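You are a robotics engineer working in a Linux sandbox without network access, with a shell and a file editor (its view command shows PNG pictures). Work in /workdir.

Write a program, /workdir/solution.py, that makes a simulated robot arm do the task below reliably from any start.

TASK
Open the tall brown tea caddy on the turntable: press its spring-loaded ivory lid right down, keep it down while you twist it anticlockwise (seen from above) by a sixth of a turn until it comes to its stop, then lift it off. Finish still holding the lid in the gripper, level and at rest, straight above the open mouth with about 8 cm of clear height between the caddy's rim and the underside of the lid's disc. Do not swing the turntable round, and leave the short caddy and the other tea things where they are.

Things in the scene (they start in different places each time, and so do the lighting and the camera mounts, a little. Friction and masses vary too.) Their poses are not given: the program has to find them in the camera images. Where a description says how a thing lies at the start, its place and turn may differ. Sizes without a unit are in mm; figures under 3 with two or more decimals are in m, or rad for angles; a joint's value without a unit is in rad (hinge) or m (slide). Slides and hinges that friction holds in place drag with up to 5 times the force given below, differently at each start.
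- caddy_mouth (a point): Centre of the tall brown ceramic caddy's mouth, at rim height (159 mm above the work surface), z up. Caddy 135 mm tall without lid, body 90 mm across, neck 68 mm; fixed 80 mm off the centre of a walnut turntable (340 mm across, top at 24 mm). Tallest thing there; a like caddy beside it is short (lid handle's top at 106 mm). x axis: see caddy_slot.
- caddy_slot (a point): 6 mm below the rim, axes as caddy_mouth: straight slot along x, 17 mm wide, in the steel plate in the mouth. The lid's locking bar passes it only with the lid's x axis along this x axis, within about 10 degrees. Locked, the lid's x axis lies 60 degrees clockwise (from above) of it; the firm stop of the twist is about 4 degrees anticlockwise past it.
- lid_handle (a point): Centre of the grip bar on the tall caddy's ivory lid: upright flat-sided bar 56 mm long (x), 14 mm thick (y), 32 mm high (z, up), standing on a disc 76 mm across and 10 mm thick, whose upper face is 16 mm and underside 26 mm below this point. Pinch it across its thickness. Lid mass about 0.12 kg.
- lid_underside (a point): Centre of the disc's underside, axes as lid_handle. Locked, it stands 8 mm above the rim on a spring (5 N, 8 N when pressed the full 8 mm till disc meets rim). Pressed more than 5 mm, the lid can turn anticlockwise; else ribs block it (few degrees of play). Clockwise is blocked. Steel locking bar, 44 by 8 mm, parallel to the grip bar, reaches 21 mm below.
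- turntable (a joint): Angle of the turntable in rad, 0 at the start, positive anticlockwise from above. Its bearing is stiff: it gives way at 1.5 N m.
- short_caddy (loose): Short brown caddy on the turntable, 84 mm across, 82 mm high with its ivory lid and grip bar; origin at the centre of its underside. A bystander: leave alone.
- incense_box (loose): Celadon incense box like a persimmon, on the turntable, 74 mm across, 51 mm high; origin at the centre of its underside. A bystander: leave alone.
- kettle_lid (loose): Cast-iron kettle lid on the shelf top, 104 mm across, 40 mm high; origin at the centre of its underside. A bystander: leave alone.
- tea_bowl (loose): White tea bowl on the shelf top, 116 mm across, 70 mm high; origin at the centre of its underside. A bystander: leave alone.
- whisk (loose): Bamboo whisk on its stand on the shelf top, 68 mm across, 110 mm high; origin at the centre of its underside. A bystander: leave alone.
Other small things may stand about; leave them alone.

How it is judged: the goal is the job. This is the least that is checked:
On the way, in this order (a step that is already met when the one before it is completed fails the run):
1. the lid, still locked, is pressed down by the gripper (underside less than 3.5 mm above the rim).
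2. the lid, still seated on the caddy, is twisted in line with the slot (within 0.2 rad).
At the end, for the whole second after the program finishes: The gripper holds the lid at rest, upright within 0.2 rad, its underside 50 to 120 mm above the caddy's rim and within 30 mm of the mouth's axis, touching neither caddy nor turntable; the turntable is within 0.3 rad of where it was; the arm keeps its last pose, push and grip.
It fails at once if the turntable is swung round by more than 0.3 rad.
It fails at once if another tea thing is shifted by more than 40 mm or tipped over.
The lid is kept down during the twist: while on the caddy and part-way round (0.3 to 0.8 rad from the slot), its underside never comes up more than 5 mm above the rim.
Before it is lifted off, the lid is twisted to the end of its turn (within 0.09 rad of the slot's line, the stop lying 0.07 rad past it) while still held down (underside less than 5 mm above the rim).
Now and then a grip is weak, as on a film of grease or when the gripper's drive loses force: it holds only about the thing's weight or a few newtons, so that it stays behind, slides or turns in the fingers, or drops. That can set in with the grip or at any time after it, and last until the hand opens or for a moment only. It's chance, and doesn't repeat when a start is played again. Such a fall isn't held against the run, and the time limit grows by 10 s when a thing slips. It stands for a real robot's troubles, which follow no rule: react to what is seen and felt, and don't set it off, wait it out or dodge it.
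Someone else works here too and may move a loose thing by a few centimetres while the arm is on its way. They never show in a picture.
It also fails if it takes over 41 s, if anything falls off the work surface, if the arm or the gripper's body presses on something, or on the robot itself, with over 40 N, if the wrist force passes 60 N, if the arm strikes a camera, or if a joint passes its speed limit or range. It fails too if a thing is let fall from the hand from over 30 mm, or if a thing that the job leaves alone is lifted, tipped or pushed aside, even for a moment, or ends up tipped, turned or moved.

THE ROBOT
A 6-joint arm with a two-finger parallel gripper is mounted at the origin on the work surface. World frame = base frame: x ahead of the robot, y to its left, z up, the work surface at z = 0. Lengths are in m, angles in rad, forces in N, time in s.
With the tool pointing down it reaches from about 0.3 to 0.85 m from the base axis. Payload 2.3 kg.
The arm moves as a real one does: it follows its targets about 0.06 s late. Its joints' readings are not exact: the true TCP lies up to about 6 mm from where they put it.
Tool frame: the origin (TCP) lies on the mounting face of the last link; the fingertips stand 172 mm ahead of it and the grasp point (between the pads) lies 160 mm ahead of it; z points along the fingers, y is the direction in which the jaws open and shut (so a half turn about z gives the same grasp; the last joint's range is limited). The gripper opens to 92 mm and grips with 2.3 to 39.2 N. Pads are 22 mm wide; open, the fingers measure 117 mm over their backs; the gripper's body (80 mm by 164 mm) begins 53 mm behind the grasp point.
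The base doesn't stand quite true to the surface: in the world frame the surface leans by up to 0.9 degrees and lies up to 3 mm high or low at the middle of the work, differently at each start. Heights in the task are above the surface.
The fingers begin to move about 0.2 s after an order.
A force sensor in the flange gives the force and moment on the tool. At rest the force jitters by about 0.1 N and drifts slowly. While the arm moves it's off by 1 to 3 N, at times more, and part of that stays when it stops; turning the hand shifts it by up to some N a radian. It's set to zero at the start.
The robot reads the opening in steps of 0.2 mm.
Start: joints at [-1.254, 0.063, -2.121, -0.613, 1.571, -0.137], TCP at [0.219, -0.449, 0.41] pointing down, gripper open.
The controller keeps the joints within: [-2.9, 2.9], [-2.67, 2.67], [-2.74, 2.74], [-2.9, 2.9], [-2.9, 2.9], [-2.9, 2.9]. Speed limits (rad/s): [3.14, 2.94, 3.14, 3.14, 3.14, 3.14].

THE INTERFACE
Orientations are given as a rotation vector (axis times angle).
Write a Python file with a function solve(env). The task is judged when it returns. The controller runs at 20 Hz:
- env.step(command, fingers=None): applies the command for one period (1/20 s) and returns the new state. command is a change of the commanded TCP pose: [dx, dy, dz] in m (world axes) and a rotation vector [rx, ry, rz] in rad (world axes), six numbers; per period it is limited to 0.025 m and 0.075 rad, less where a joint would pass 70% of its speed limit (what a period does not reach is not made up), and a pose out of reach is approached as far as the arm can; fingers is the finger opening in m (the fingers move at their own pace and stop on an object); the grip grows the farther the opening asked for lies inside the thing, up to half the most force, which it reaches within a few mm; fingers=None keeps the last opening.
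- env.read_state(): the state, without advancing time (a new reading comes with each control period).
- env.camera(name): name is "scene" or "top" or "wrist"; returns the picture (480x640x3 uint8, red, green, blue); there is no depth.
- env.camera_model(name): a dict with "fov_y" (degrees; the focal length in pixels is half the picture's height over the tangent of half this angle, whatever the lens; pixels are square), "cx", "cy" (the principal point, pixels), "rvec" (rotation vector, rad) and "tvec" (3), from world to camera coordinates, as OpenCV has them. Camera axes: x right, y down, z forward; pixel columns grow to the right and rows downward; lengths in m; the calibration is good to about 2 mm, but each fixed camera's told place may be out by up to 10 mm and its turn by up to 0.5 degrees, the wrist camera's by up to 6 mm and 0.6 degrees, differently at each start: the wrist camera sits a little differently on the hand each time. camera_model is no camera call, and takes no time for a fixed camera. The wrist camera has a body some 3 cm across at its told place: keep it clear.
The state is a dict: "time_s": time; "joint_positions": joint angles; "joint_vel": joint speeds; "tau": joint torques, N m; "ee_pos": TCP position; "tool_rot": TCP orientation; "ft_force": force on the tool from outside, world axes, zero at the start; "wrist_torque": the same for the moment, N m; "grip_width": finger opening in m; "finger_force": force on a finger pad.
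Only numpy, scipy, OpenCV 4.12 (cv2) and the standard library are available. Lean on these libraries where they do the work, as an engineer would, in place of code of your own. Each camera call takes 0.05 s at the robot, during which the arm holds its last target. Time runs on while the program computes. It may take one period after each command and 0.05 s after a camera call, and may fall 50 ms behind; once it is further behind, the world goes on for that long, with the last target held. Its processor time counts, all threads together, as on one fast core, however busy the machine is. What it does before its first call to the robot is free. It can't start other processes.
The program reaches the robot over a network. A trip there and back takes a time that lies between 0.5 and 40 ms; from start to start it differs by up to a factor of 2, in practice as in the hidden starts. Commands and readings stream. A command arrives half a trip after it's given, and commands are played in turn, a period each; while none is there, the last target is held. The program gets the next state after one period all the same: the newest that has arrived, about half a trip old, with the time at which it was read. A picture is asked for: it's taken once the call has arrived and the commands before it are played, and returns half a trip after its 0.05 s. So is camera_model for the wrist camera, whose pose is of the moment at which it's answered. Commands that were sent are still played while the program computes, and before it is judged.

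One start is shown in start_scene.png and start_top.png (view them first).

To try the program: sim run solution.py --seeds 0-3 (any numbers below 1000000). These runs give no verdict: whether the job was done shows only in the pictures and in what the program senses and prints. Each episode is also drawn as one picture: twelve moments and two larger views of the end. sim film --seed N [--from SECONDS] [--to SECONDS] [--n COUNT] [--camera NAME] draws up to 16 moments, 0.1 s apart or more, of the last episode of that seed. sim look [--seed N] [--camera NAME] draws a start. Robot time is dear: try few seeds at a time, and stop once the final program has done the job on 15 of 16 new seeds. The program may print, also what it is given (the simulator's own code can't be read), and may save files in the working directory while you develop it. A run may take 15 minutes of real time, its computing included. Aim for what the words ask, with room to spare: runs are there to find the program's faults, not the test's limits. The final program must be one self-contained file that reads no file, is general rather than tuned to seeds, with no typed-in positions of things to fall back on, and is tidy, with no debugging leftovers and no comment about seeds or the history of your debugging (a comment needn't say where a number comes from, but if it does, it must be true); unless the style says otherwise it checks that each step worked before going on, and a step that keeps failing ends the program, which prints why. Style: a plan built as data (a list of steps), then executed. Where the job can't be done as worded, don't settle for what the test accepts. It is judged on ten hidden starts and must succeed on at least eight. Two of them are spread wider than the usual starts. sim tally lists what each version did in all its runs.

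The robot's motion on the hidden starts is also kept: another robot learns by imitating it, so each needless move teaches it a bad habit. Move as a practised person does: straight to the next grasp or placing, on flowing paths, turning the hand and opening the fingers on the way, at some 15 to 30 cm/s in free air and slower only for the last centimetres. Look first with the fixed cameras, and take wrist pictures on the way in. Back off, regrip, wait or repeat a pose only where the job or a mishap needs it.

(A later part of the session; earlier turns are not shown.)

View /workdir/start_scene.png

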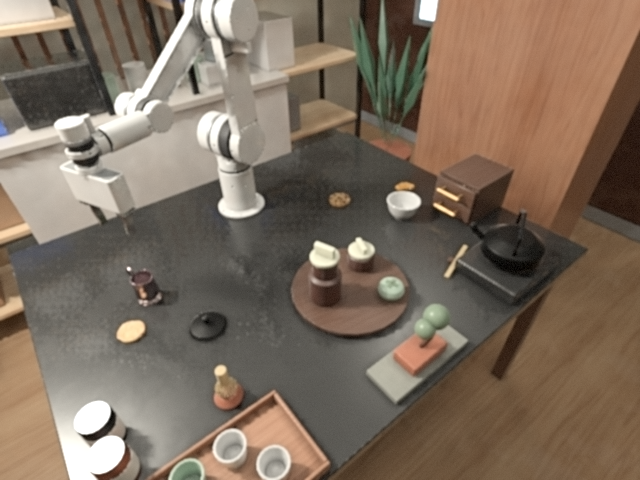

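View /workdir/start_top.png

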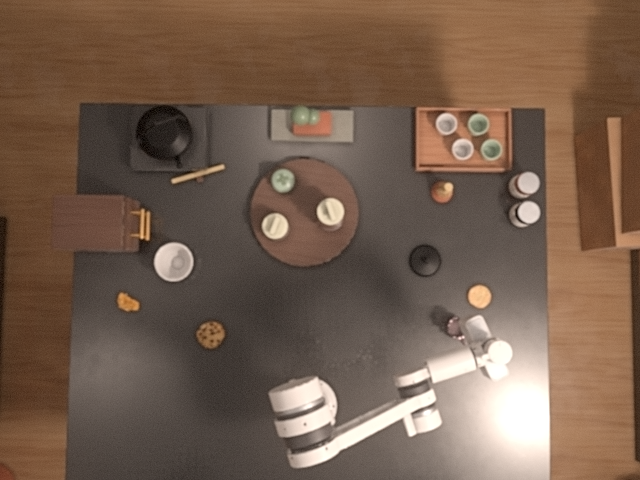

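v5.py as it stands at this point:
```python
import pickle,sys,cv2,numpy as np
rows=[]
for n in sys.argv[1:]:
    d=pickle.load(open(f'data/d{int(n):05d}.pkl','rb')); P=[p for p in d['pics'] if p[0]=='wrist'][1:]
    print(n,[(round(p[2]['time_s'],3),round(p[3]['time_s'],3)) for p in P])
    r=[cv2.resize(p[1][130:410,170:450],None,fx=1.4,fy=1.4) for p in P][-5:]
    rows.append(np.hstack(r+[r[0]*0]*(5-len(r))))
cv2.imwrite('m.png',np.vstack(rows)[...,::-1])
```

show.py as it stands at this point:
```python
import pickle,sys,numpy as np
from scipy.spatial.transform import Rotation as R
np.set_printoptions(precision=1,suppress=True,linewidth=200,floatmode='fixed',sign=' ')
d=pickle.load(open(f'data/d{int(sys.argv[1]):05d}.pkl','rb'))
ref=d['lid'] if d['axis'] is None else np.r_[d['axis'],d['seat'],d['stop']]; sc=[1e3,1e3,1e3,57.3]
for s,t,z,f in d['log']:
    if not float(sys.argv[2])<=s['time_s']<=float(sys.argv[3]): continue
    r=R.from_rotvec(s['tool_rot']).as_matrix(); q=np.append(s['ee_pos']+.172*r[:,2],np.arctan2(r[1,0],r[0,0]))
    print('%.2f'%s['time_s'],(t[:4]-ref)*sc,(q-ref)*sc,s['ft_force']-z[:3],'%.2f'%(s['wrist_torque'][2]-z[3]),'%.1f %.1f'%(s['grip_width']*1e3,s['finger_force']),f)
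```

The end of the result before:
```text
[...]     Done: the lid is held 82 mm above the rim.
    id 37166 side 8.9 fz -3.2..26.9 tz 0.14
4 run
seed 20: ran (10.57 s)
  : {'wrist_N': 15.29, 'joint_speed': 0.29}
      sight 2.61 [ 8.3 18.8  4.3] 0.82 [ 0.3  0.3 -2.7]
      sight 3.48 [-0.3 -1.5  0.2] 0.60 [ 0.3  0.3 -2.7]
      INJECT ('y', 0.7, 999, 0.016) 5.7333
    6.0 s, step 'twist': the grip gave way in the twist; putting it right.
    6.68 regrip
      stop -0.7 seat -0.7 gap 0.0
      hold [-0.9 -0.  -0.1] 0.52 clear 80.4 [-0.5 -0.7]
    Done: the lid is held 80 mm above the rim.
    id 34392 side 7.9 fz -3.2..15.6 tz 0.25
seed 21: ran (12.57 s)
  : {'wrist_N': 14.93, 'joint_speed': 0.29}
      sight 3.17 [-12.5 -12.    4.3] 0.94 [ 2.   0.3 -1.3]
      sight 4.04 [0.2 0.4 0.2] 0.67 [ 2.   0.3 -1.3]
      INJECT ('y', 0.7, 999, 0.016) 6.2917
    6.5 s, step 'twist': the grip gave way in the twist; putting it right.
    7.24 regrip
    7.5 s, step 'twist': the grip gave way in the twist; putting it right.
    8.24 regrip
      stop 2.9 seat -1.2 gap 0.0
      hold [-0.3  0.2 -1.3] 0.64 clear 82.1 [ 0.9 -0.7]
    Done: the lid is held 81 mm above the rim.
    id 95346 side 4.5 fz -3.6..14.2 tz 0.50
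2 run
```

```bash
cd /workdir; sed -i 's/\[-5:\]/[2:7]/' v5.py; python3 v5.py 40449 90812 19956 37166;  python3 show.py 40449 7.9 10; echo; python3 show.py 19956 8.3 9.4; echo; python3 show.py 37166 5.7 7.6; sim film --seed 17 --from 7.7 --to 9.3 --n 12 --camera scene
```

View /workdir/m.png

```text
40449 [(2.842, 2.917), (3.717, 3.792), (8.392, 8.475), (9.975, 10.058), (10.908, 10.992), (11.792, 11.875), (12.675, 12.758), (13.558, 13.642), (14.442, 14.525), (15.325, 15.4)]
90812 [(2.483, 2.567), (3.417, 3.492), (8.092, 8.167), (9.917, 10.0), (10.85, 10.925), (11.325, 11.4)]
19956 [(2.792, 2.875), (3.625, 3.708), (8.408, 8.492), (9.692, 9.767), (10.517, 10.592), (10.992, 11.067)]
37166 [(3.267, 3.342), (4.142, 4.208), (10.958, 11.033), (12.283, 12.35), (12.65, 12.717), (15.067, 15.142), (15.592, 15.658)]
7.94 [ 0.5  0.5 68.2 -3.0] [ 0.1  0.1 59.4 -3.0] [-4.0  1.3 -3.1] 0.09 14.0 19.6 0.0
7.99 [ 0.5  0.5 73.0 -3.0] [ 0.6  0.3 66.9 -3.0] [-4.4  1.2 -2.4] 0.08 14.0 19.6 0.0
8.04 [ 0.5  0.5 76.7 -3.0] [ 1.0  0.3 73.2 -3.0] [-3.8  0.6 -1.9] 0.09 14.0 19.6 0.0146
8.09 [ 0.5  0.5 79.2 -3.0] [ 1.3  0.4 78.0 -3.0] [-3.9  1.4 -2.9] 0.08 14.0 19.6 0.0146
8.14 [ 0.5  0.5 80.7 -3.0] [ 1.4  0.4 81.1 -3.0] [-4.7  1.9 -2.0] 0.07 14.0 19.6 0.0146
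8.19 [ 0.5  0.5 81.5 -3.0] [ 1.2  0.4 82.7 -3.0] [-3.8  0.8 -1.3] 0.08 14.0 19.6 0.0146
8.24 [ 0.5  0.5 81.7 -3.0] [ 0.9  0.4 82.9 -3.0] [-4.0  0.8 -0.2] 0.08 14.2 0.0 0.0146
8.29 [ 0.5  0.5 81.7 -3.0] [ 0.7  0.3 82.7 -3.0] [-4.1  1.5 -0.5] 0.08 14.5 0.0 0.0146
8.34 [ 0.5  0.5 81.7 -3.0] [ 0.6  0.3 82.4 -3.0] [-4.5  1.4 -0.3] 0.08 14.5 0.0 0.0146
8.39 [ 0.5  0.5 81.7 -3.0] [ 0.6  0.3 82.2 -3.0] [-4.5  1.0 -0.3] 0.08 14.5 0.0 0.0146
8.53 [ 0.5  0.5 81.6 -3.0] [ 0.6  0.3 81.9 -3.0] [-4.8  1.5 -0.7] 0.09 14.5 0.0 0.0146
8.57 [ 0.5  0.5 81.3 -3.0] [ 0.6  0.3 81.9 -3.0] [-4.7  1.5 -0.5] 0.08 14.5 0.0 0.0146
8.62 [ 0.5  0.5 80.6 -3.0] [ 0.6  0.3 81.8 -3.0] [-4.5  1.8 -0.5] 0.08 14.5 0.0 0.0146
8.68 [ 0.5  0.5 79.4 -3.0] [ 0.5  0.3 81.5 -3.0] [-4.6  1.4 -0.6] 0.08 14.5 0.0 0.0146
8.72 [ 0.5  0.5 77.7 -3.0] [ 0.7  0.3 80.9 -3.0] [-4.3  1.4 -0.6] 0.08 14.5 0.0 0.0146
8.78 [ 0.5  0.5 75.3 -3.0] [ 0.9  0.4 79.8 -3.0] [-3.9  1.1 -0.3] 0.07 14.5 0.0 0.0146
8.82 [ 0.5  0.5 72.3 -3.0] [ 0.9  0.4 77.8 -3.0] [-3.4  0.7  0.3] 0.07 14.5 0.0 0.0146
8.88 [ 0.5  0.5 68.6 -3.0] [ 0.8  0.4 74.9 -3.0] [-3.1  1.5  0.5] 0.08 14.5 0.0 0.0146
8.93 [ 0.5  0.5 64.4 -3.0] [ 0.7  0.3 71.3 -3.0] [-4.0  0.3  0.3] 0.08 14.5 0.0 0.0146
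8.97 [ 0.5  0.5 59.7 -3.0] [ 0.6  0.3 67.1 -3.0] [-4.0  0.7 -0.7] 0.08 14.5 0.0 0.0146
9.03 [ 0.5  0.5 54.6 -3.0] [ 0.5  0.3 62.3 -3.0] [-3.4  2.6  0.5] 0.08 14.5 0.0 0.0146
9.07 [ 0.5  0.5 49.3 -3.0] [ 0.4  0.3 57.2 -3.0] [-3.5  2.3 -0.1] 0.07 14.5 0.0 0.0146
9.12 [ 0.5  0.5 43.9 -3.0] [ 0.3  0.2 51.8 -3.0] [-4.2  2.2  0.7] 0.07 14.5 0.0 0.0146
9.18 [ 0.5  0.5 38.6 -3.0] [ 0.2  0.2 46.2 -3.0] [-4.7  1.5  0.2] 0.07 14.5 0.0 0.0146
9.22 [ 0.5  0.5 33.5 -3.0] [ 0.0  0.2 40.6 -3.0] [-5.1  1.6 -0.7] 0.08 14.5 0.0 0.0146
9.28 [ 0.5  0.5 28.8 -3.0] [-0.2  0.1 35.0 -3.0] [-4.3  0.4 -1.1] 0.07 14.5 0.0 0.0146
9.32 [ 0.5  0.5 24.5 -3.0] [-0.3  0.1 29.8 -3.0] [-4.8  1.0  0.5] 0.08 14.5 0.0 0.0146
9.38 [ 0.5  0.5 20.9 -3.0] [-0.3  0.2 25.2 -3.0] [-4.6  2.9  2.5] 0.08 14.7 1.4 0.0146
9.43 [ 0.5  0.5 17.8 -3.0] [-0.1  0.4 21.4 -3.0] [-4.4  3.5  2.8] 0.09 14.7 1.5 0.0146
9.47 [ 0.5  0.5 15.5 -3.0] [-0.0  0.4 18.1 -3.0] [-4.0  2.6  3.1] 0.08 14.7 1.4 0.0146
9.53 [ 0.5  0.5 15.5 -3.0] [-0.0  0.4 15.5 -3.0] [-4.9  2.9  3.0] 0.07 14.7 1.5 0.044
9.57 [ 0.5  0.5 15.5 -3.0] [-0.4  0.3 13.6 -3.0] [-4.7  3.5  3.5] 0.08 14.7 1.8 0.044
9.62 [ 0.5  0.5 15.5 -3.0] [-0.5  0.3 13.5 -3.0] [-4.5  3.8  3.4] 0.08 14.7 1.8 0.044
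9.68 [ 0.5  0.5 15.5 -3.0] [-0.3  0.4 14.2 -3.0] [-4.7  3.0  2.7] 0.08 14.7 1.7 0.044
9.72 [ 0.5  0.5 15.5 -3.0] [-0.1  0.4 15.2 -3.0] [-5.5  3.0  2.2] 0.08 15.6 1.5 0.044
9.78 [ 0.5  0.5 15.5 -3.0] [ 0.2  0.2 15.8 -3.0] [-4.1  1.4  0.3] 0.08 19.8 0.4 0.044
9.82 [ 0.5  0.5 15.5 -3.0] [ 0.2  0.1 16.0 -3.0] [-4.3  1.2 -0.4] 0.08 25.7 0.0 0.044
9.88 [ 0.5  0.5 15.5 -3.0] [ 0.3  0.1 16.0 -3.0] [-3.8  1.4  0.1] 0.07 32.0 0.2 0.044
9.93 [ 0.5  0.5 15.5 -3.0] [ 0.3  0.1 16.1 -3.0] [-4.3  1.1  0.0] 0.08 38.4 0.0 0.044
9.97 [ 0.5  0.5 15.5 -3.0] [ 0.4  0.1 16.1 -3.0] [-4.3  1.1 -0.2] 0.08 42.1 0.0 0.044

8.31 [ 0.8  0.8 81.9 -3.0] [ 1.0  0.3 82.9 -3.0] [ 2.2 -2.5 -0.4] 0.10 14.5 0.0 0.0146
8.36 [ 0.8  0.8 81.9 -3.0] [ 1.0  0.3 82.8 -3.0] [ 2.3 -2.3 -0.5] 0.10 14.5 0.0 0.0146
8.41 [ 0.8  0.8 81.9 -3.0] [ 1.0  0.3 82.6 -3.0] [ 2.4 -2.6 -0.2] 0.10 14.5 0.0 0.0146
8.54 [ 0.8  0.8 81.8 -3.0] [ 1.0  0.3 82.3 -3.0] [ 2.5 -2.4 -0.0] 0.10 14.5 0.0 0.0146
8.59 [ 0.8  0.8 81.5 -3.0] [ 1.0  0.3 82.3 -3.0] [ 2.6 -2.3 -0.3] 0.09 14.5 0.0 0.0146
8.64 [ 0.8  0.8 80.8 -3.0] [ 1.0  0.3 82.2 -3.0] [ 2.4 -2.3  0.0] 0.10 14.5 0.0 0.0146
8.69 [ 0.8  0.8 79.6 -3.0] [ 1.0  0.3 82.0 -3.0] [ 1.9 -2.4 -0.1] 0.10 14.5 0.0 0.0146
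8.74 [ 0.8  0.8 77.9 -3.0] [ 1.1  0.3 81.4 -3.0] [ 2.2 -2.7  0.3] 0.11 14.5 0.0 0.0146
8.79 [ 0.8  0.8 75.5 -3.0] [ 1.4  0.3 80.3 -3.0] [ 2.8 -2.2 -0.3] 0.11 14.5 0.0 0.0146
8.84 [ 0.8  0.8 72.5 -3.0] [ 1.4  0.3 78.2 -3.0] [ 3.2 -2.5  0.4] 0.10 14.5 0.0 0.0146
8.89 [ 0.8  0.8 68.8 -3.0] [ 1.3  0.3 75.3 -3.0] [ 2.4 -2.4 -0.8] 0.11 14.5 0.0 0.0146
8.94 [ 0.8  0.8 64.6 -3.0] [ 1.1  0.3 71.6 -3.0] [ 2.4 -2.7  1.0] 0.11 14.5 0.0 0.0146
8.99 [ 0.8  0.8 59.8 -3.0] [ 1.0  0.3 67.3 -3.0] [ 2.5 -3.2  0.9] 0.11 14.5 0.0 0.0146
9.04 [ 0.8  0.8 54.7 -3.0] [ 0.9  0.3 62.5 -3.0] [ 1.6 -2.4  0.4] 0.12 14.5 0.0 0.0146
9.09 [ 0.8  0.8 49.4 -3.0] [ 0.8  0.3 57.3 -3.0] [ 1.5 -2.0  1.1] 0.11 14.5 0.0 0.0146
9.14 [ 0.8  0.8 44.0 -3.0] [ 0.7  0.3 51.8 -3.0] [ 1.9 -2.5  1.0] 0.09 14.5 0.0 0.0146
9.19 [ 0.8  0.8 38.6 -3.0] [ 1.9 -0.1 48.1 -3.0] [-11.1  -9.4  38.0] 0.29 14.7 19.7 0.0146
9.24 [ 0.8  0.8 38.6 -3.0] [ 4.2 -0.0 45.8 -3.0] [ 1.2  0.4 -1.2] 0.10 14.7 0.0 0.044
9.29 [ 0.8  0.8 38.6 -3.0] [ 1.7  0.4 39.4 -3.0] [ 2.8 -2.2 -0.6] 0.09 14.5 0.5 0.044
9.34 [ 0.8  0.8 38.6 -3.0] [-0.1  0.5 35.7 -3.0] [ 2.7 -3.3  1.2] 0.12 14.5 0.8 0.044
9.39 [ 0.8  0.8 38.6 -3.0] [-0.3  0.5 35.5 -3.0] [ 2.3 -3.6  0.7] 0.11 14.5 0.4 0.044

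5.71 [ -1.5   1.0  -3.0 -66.4] [  0.3  -0.3   0.4 -66.5] [-1.3 -1.4  9.8] 0.01 14.0 6.8 0.0
5.76 [ -1.6   1.0  -3.3 -66.4] [  0.6  -0.2   0.3 -66.5] [-1.6 -1.7 10.0] 0.01 14.0 6.4 0.0
5.81 [ -1.7   1.1  -3.5 -66.4] [  0.7  -0.2   0.3 -66.5] [-1.9 -2.0 11.2] 0.01 14.0 6.5 0.0
5.86 [ -1.9   1.1  -3.7 -66.4] [  0.8  -0.2   0.3 -66.5] [-1.6 -1.7 11.6] 0.01 14.0 6.4 0.0
5.91 [ -2.0   1.2  -3.7 -65.8] [  0.8  -0.2   0.2 -66.5] [-1.6 -1.5 11.7] -0.01 14.2 6.5 0.0
5.96 [ -2.2   1.2  -3.6 -65.8] [  0.8  -0.1   0.2 -66.1] [-0.9 -1.8 12.5] -0.01 14.3 6.5 0.026
6.01 [ -2.4   1.2  -3.5 -65.8] [  0.7  -0.1   0.2 -66.0] [-0.7 -2.1 12.4] -0.01 14.3 6.8 0.026
6.06 [ -2.5   1.2  -3.3 -65.8] [  0.7  -0.1   0.2 -66.0] [-0.5 -1.5 11.8] 0.01 14.3 6.4 0.026
6.11 [ -2.6   1.3  -3.2 -65.8] [  0.5   0.0   0.2 -66.0] [ 0.2 -1.0 10.6] 0.00 14.3 5.6 0.026
6.16 [ -2.7   1.3  -3.2 -65.8] [  0.4  -0.0   0.2 -66.0] [-1.2 -2.5 11.8] 0.00 15.8 6.1 0.026
6.21 [ -2.8   1.3  -3.1 -65.8] [  0.2  -0.6   0.3 -66.0] [-5.9 -6.7 15.4] 0.07 20.4 7.9 0.026
6.26 [ -3.0   1.3  -2.7 -65.8] [  0.1  -0.7   0.3 -66.0] [-2.9 -5.6 12.4] 0.04 23.9 6.2 0.0
6.31 [ -3.0   1.3  -2.6 -65.8] [ -0.1  -0.7   0.4 -66.0] [-1.6 -4.4  9.9] 0.03 25.1 5.1 0.0
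6.36 [ -3.0   1.4  -2.6 -65.8] [ -0.2  -0.7   0.4 -66.0] [-1.1 -4.1  9.7] 0.02 25.7 4.7 0.0
6.41 [ -3.0   1.5  -2.6 -65.8] [ -0.3  -0.7   0.4 -66.0] [-0.7 -3.7  9.6] 0.01 25.8 4.8 0.0
6.46 [ -3.0   1.6  -2.6 -65.8] [ -0.3  -0.3   0.4 -65.9] [ 1.0  0.1  7.6] -0.01 24.4 3.7 0.0
6.51 [ -2.9   1.7  -2.8 -65.8] [ -0.5   0.3   0.3 -65.9] [ 0.8  1.0  6.8] 0.01 19.8 3.5 0.0
6.56 [ -2.8   1.6  -3.0 -65.8] [ -0.6   0.5   0.4 -65.9] [-0.1  0.5  7.7] 0.00 14.2 21.3 0.0
6.61 [ -2.7   1.5  -3.4 -65.8] [ -0.6   0.5   0.3 -65.9] [-0.8 -1.0 10.1] -0.00 14.2 23.2 0.0
6.66 [ -2.6   1.4  -3.6 -65.8] [ -0.5   0.5   0.2 -65.9] [-1.3 -0.8 12.9] 0.03 14.0 14.3 0.0
6.71 [ -2.5   1.3  -3.7 -65.8] [ -0.5   0.5   0.2 -65.9] [-2.3 -1.7 14.4] 0.02 14.0 10.0 0.0
6.76 [ -2.4   1.2  -3.5 -65.2] [ -0.4   0.5   0.1 -65.9] [-2.3 -1.9 14.7] 0.00 14.0 8.9 0.0
6.81 [ -2.3   1.1  -3.2 -65.2] [ -0.4   0.5   0.2 -65.5] [-0.6 -2.1 13.1] -0.01 14.2 7.6 0.026
6.86 [ -2.2   1.0  -3.1 -65.2] [ -0.3   0.5   0.2 -65.4] [-1.3 -0.8 11.3] -0.01 14.2 6.5 0.026
6.91 [ -2.2   0.9  -3.0 -65.2] [ -0.3   0.5   0.2 -65.3] [-1.0 -0.3 10.6] -0.02 14.2 6.2 0.026
6.96 [ -2.1   0.8  -2.9 -65.2] [ -0.3   0.5   0.2 -65.3] [-0.5 -0.6 10.6] -0.02 14.2 6.2 0.026
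7.01 [ -2.0   0.7  -2.9 -65.2] [ -0.3   0.5   0.2 -65.3] [-1.1 -1.8 11.1] 0.01 15.6 5.6 0.026
7.06 [ -2.0   0.6  -2.8 -65.2] [ -0.2  -0.1   0.2 -65.3] [-6.2 -6.2 16.7] 0.08 20.2 8.5 0.026
7.11 [ -2.1   0.5  -2.4 -65.2] [ -0.1  -0.5   0.3 -65.3] [-5.7 -6.1 15.5] 0.08 23.9 7.6 0.0
7.16 [ -2.2   0.4  -2.1 -65.2] [ -0.1  -0.7   0.3 -65.3] [-5.7 -6.0 15.8] 0.08 25.1 7.8 0.0
7.21 [ -2.3   0.5  -1.8 -65.2] [ -0.2  -0.8   0.4 -65.3] [-2.4 -4.4 11.7] 0.03 25.7 5.9 0.0
7.26 [ -2.2   0.6  -1.7 -65.2] [ -0.4  -0.8   0.4 -65.3] [ 0.1 -4.0  8.8] 0.03 25.8 4.5 0.0
7.31 [ -2.2   0.7  -1.7 -65.2] [ -0.6  -0.4   0.4 -65.3] [ 0.8  0.2  6.9] -0.01 24.4 3.7 0.0
7.36 [ -2.0   0.8  -1.9 -65.2] [ -0.7  -0.0   0.4 -65.3] [ 0.3  0.6  7.3] 0.01 19.8 3.6 0.0
7.41 [ -1.9   0.8  -2.1 -65.2] [ -0.6  -0.1   0.4 -65.3] [ 0.1 -1.2  7.8] 0.01 14.2 21.3 0.0
7.46 [ -1.8   0.8  -2.5 -65.2] [ -0.6  -0.1   0.4 -65.3] [-2.2 -1.5  9.0] 0.02 14.0 23.3 0.0
7.51 [ -1.7   0.8  -2.8 -65.2] [ -0.4  -0.1   0.3 -65.3] [-2.5 -1.6 11.8] 0.02 14.0 23.7 0.0
7.56 [ -1.6   0.8  -2.9 -65.2] [ -0.2  -0.0   0.3 -65.3] [-2.7 -1.7 13.0] 0.02 14.0 23.8 0.0
picture: /workdir/pics/part_0_17.png
```

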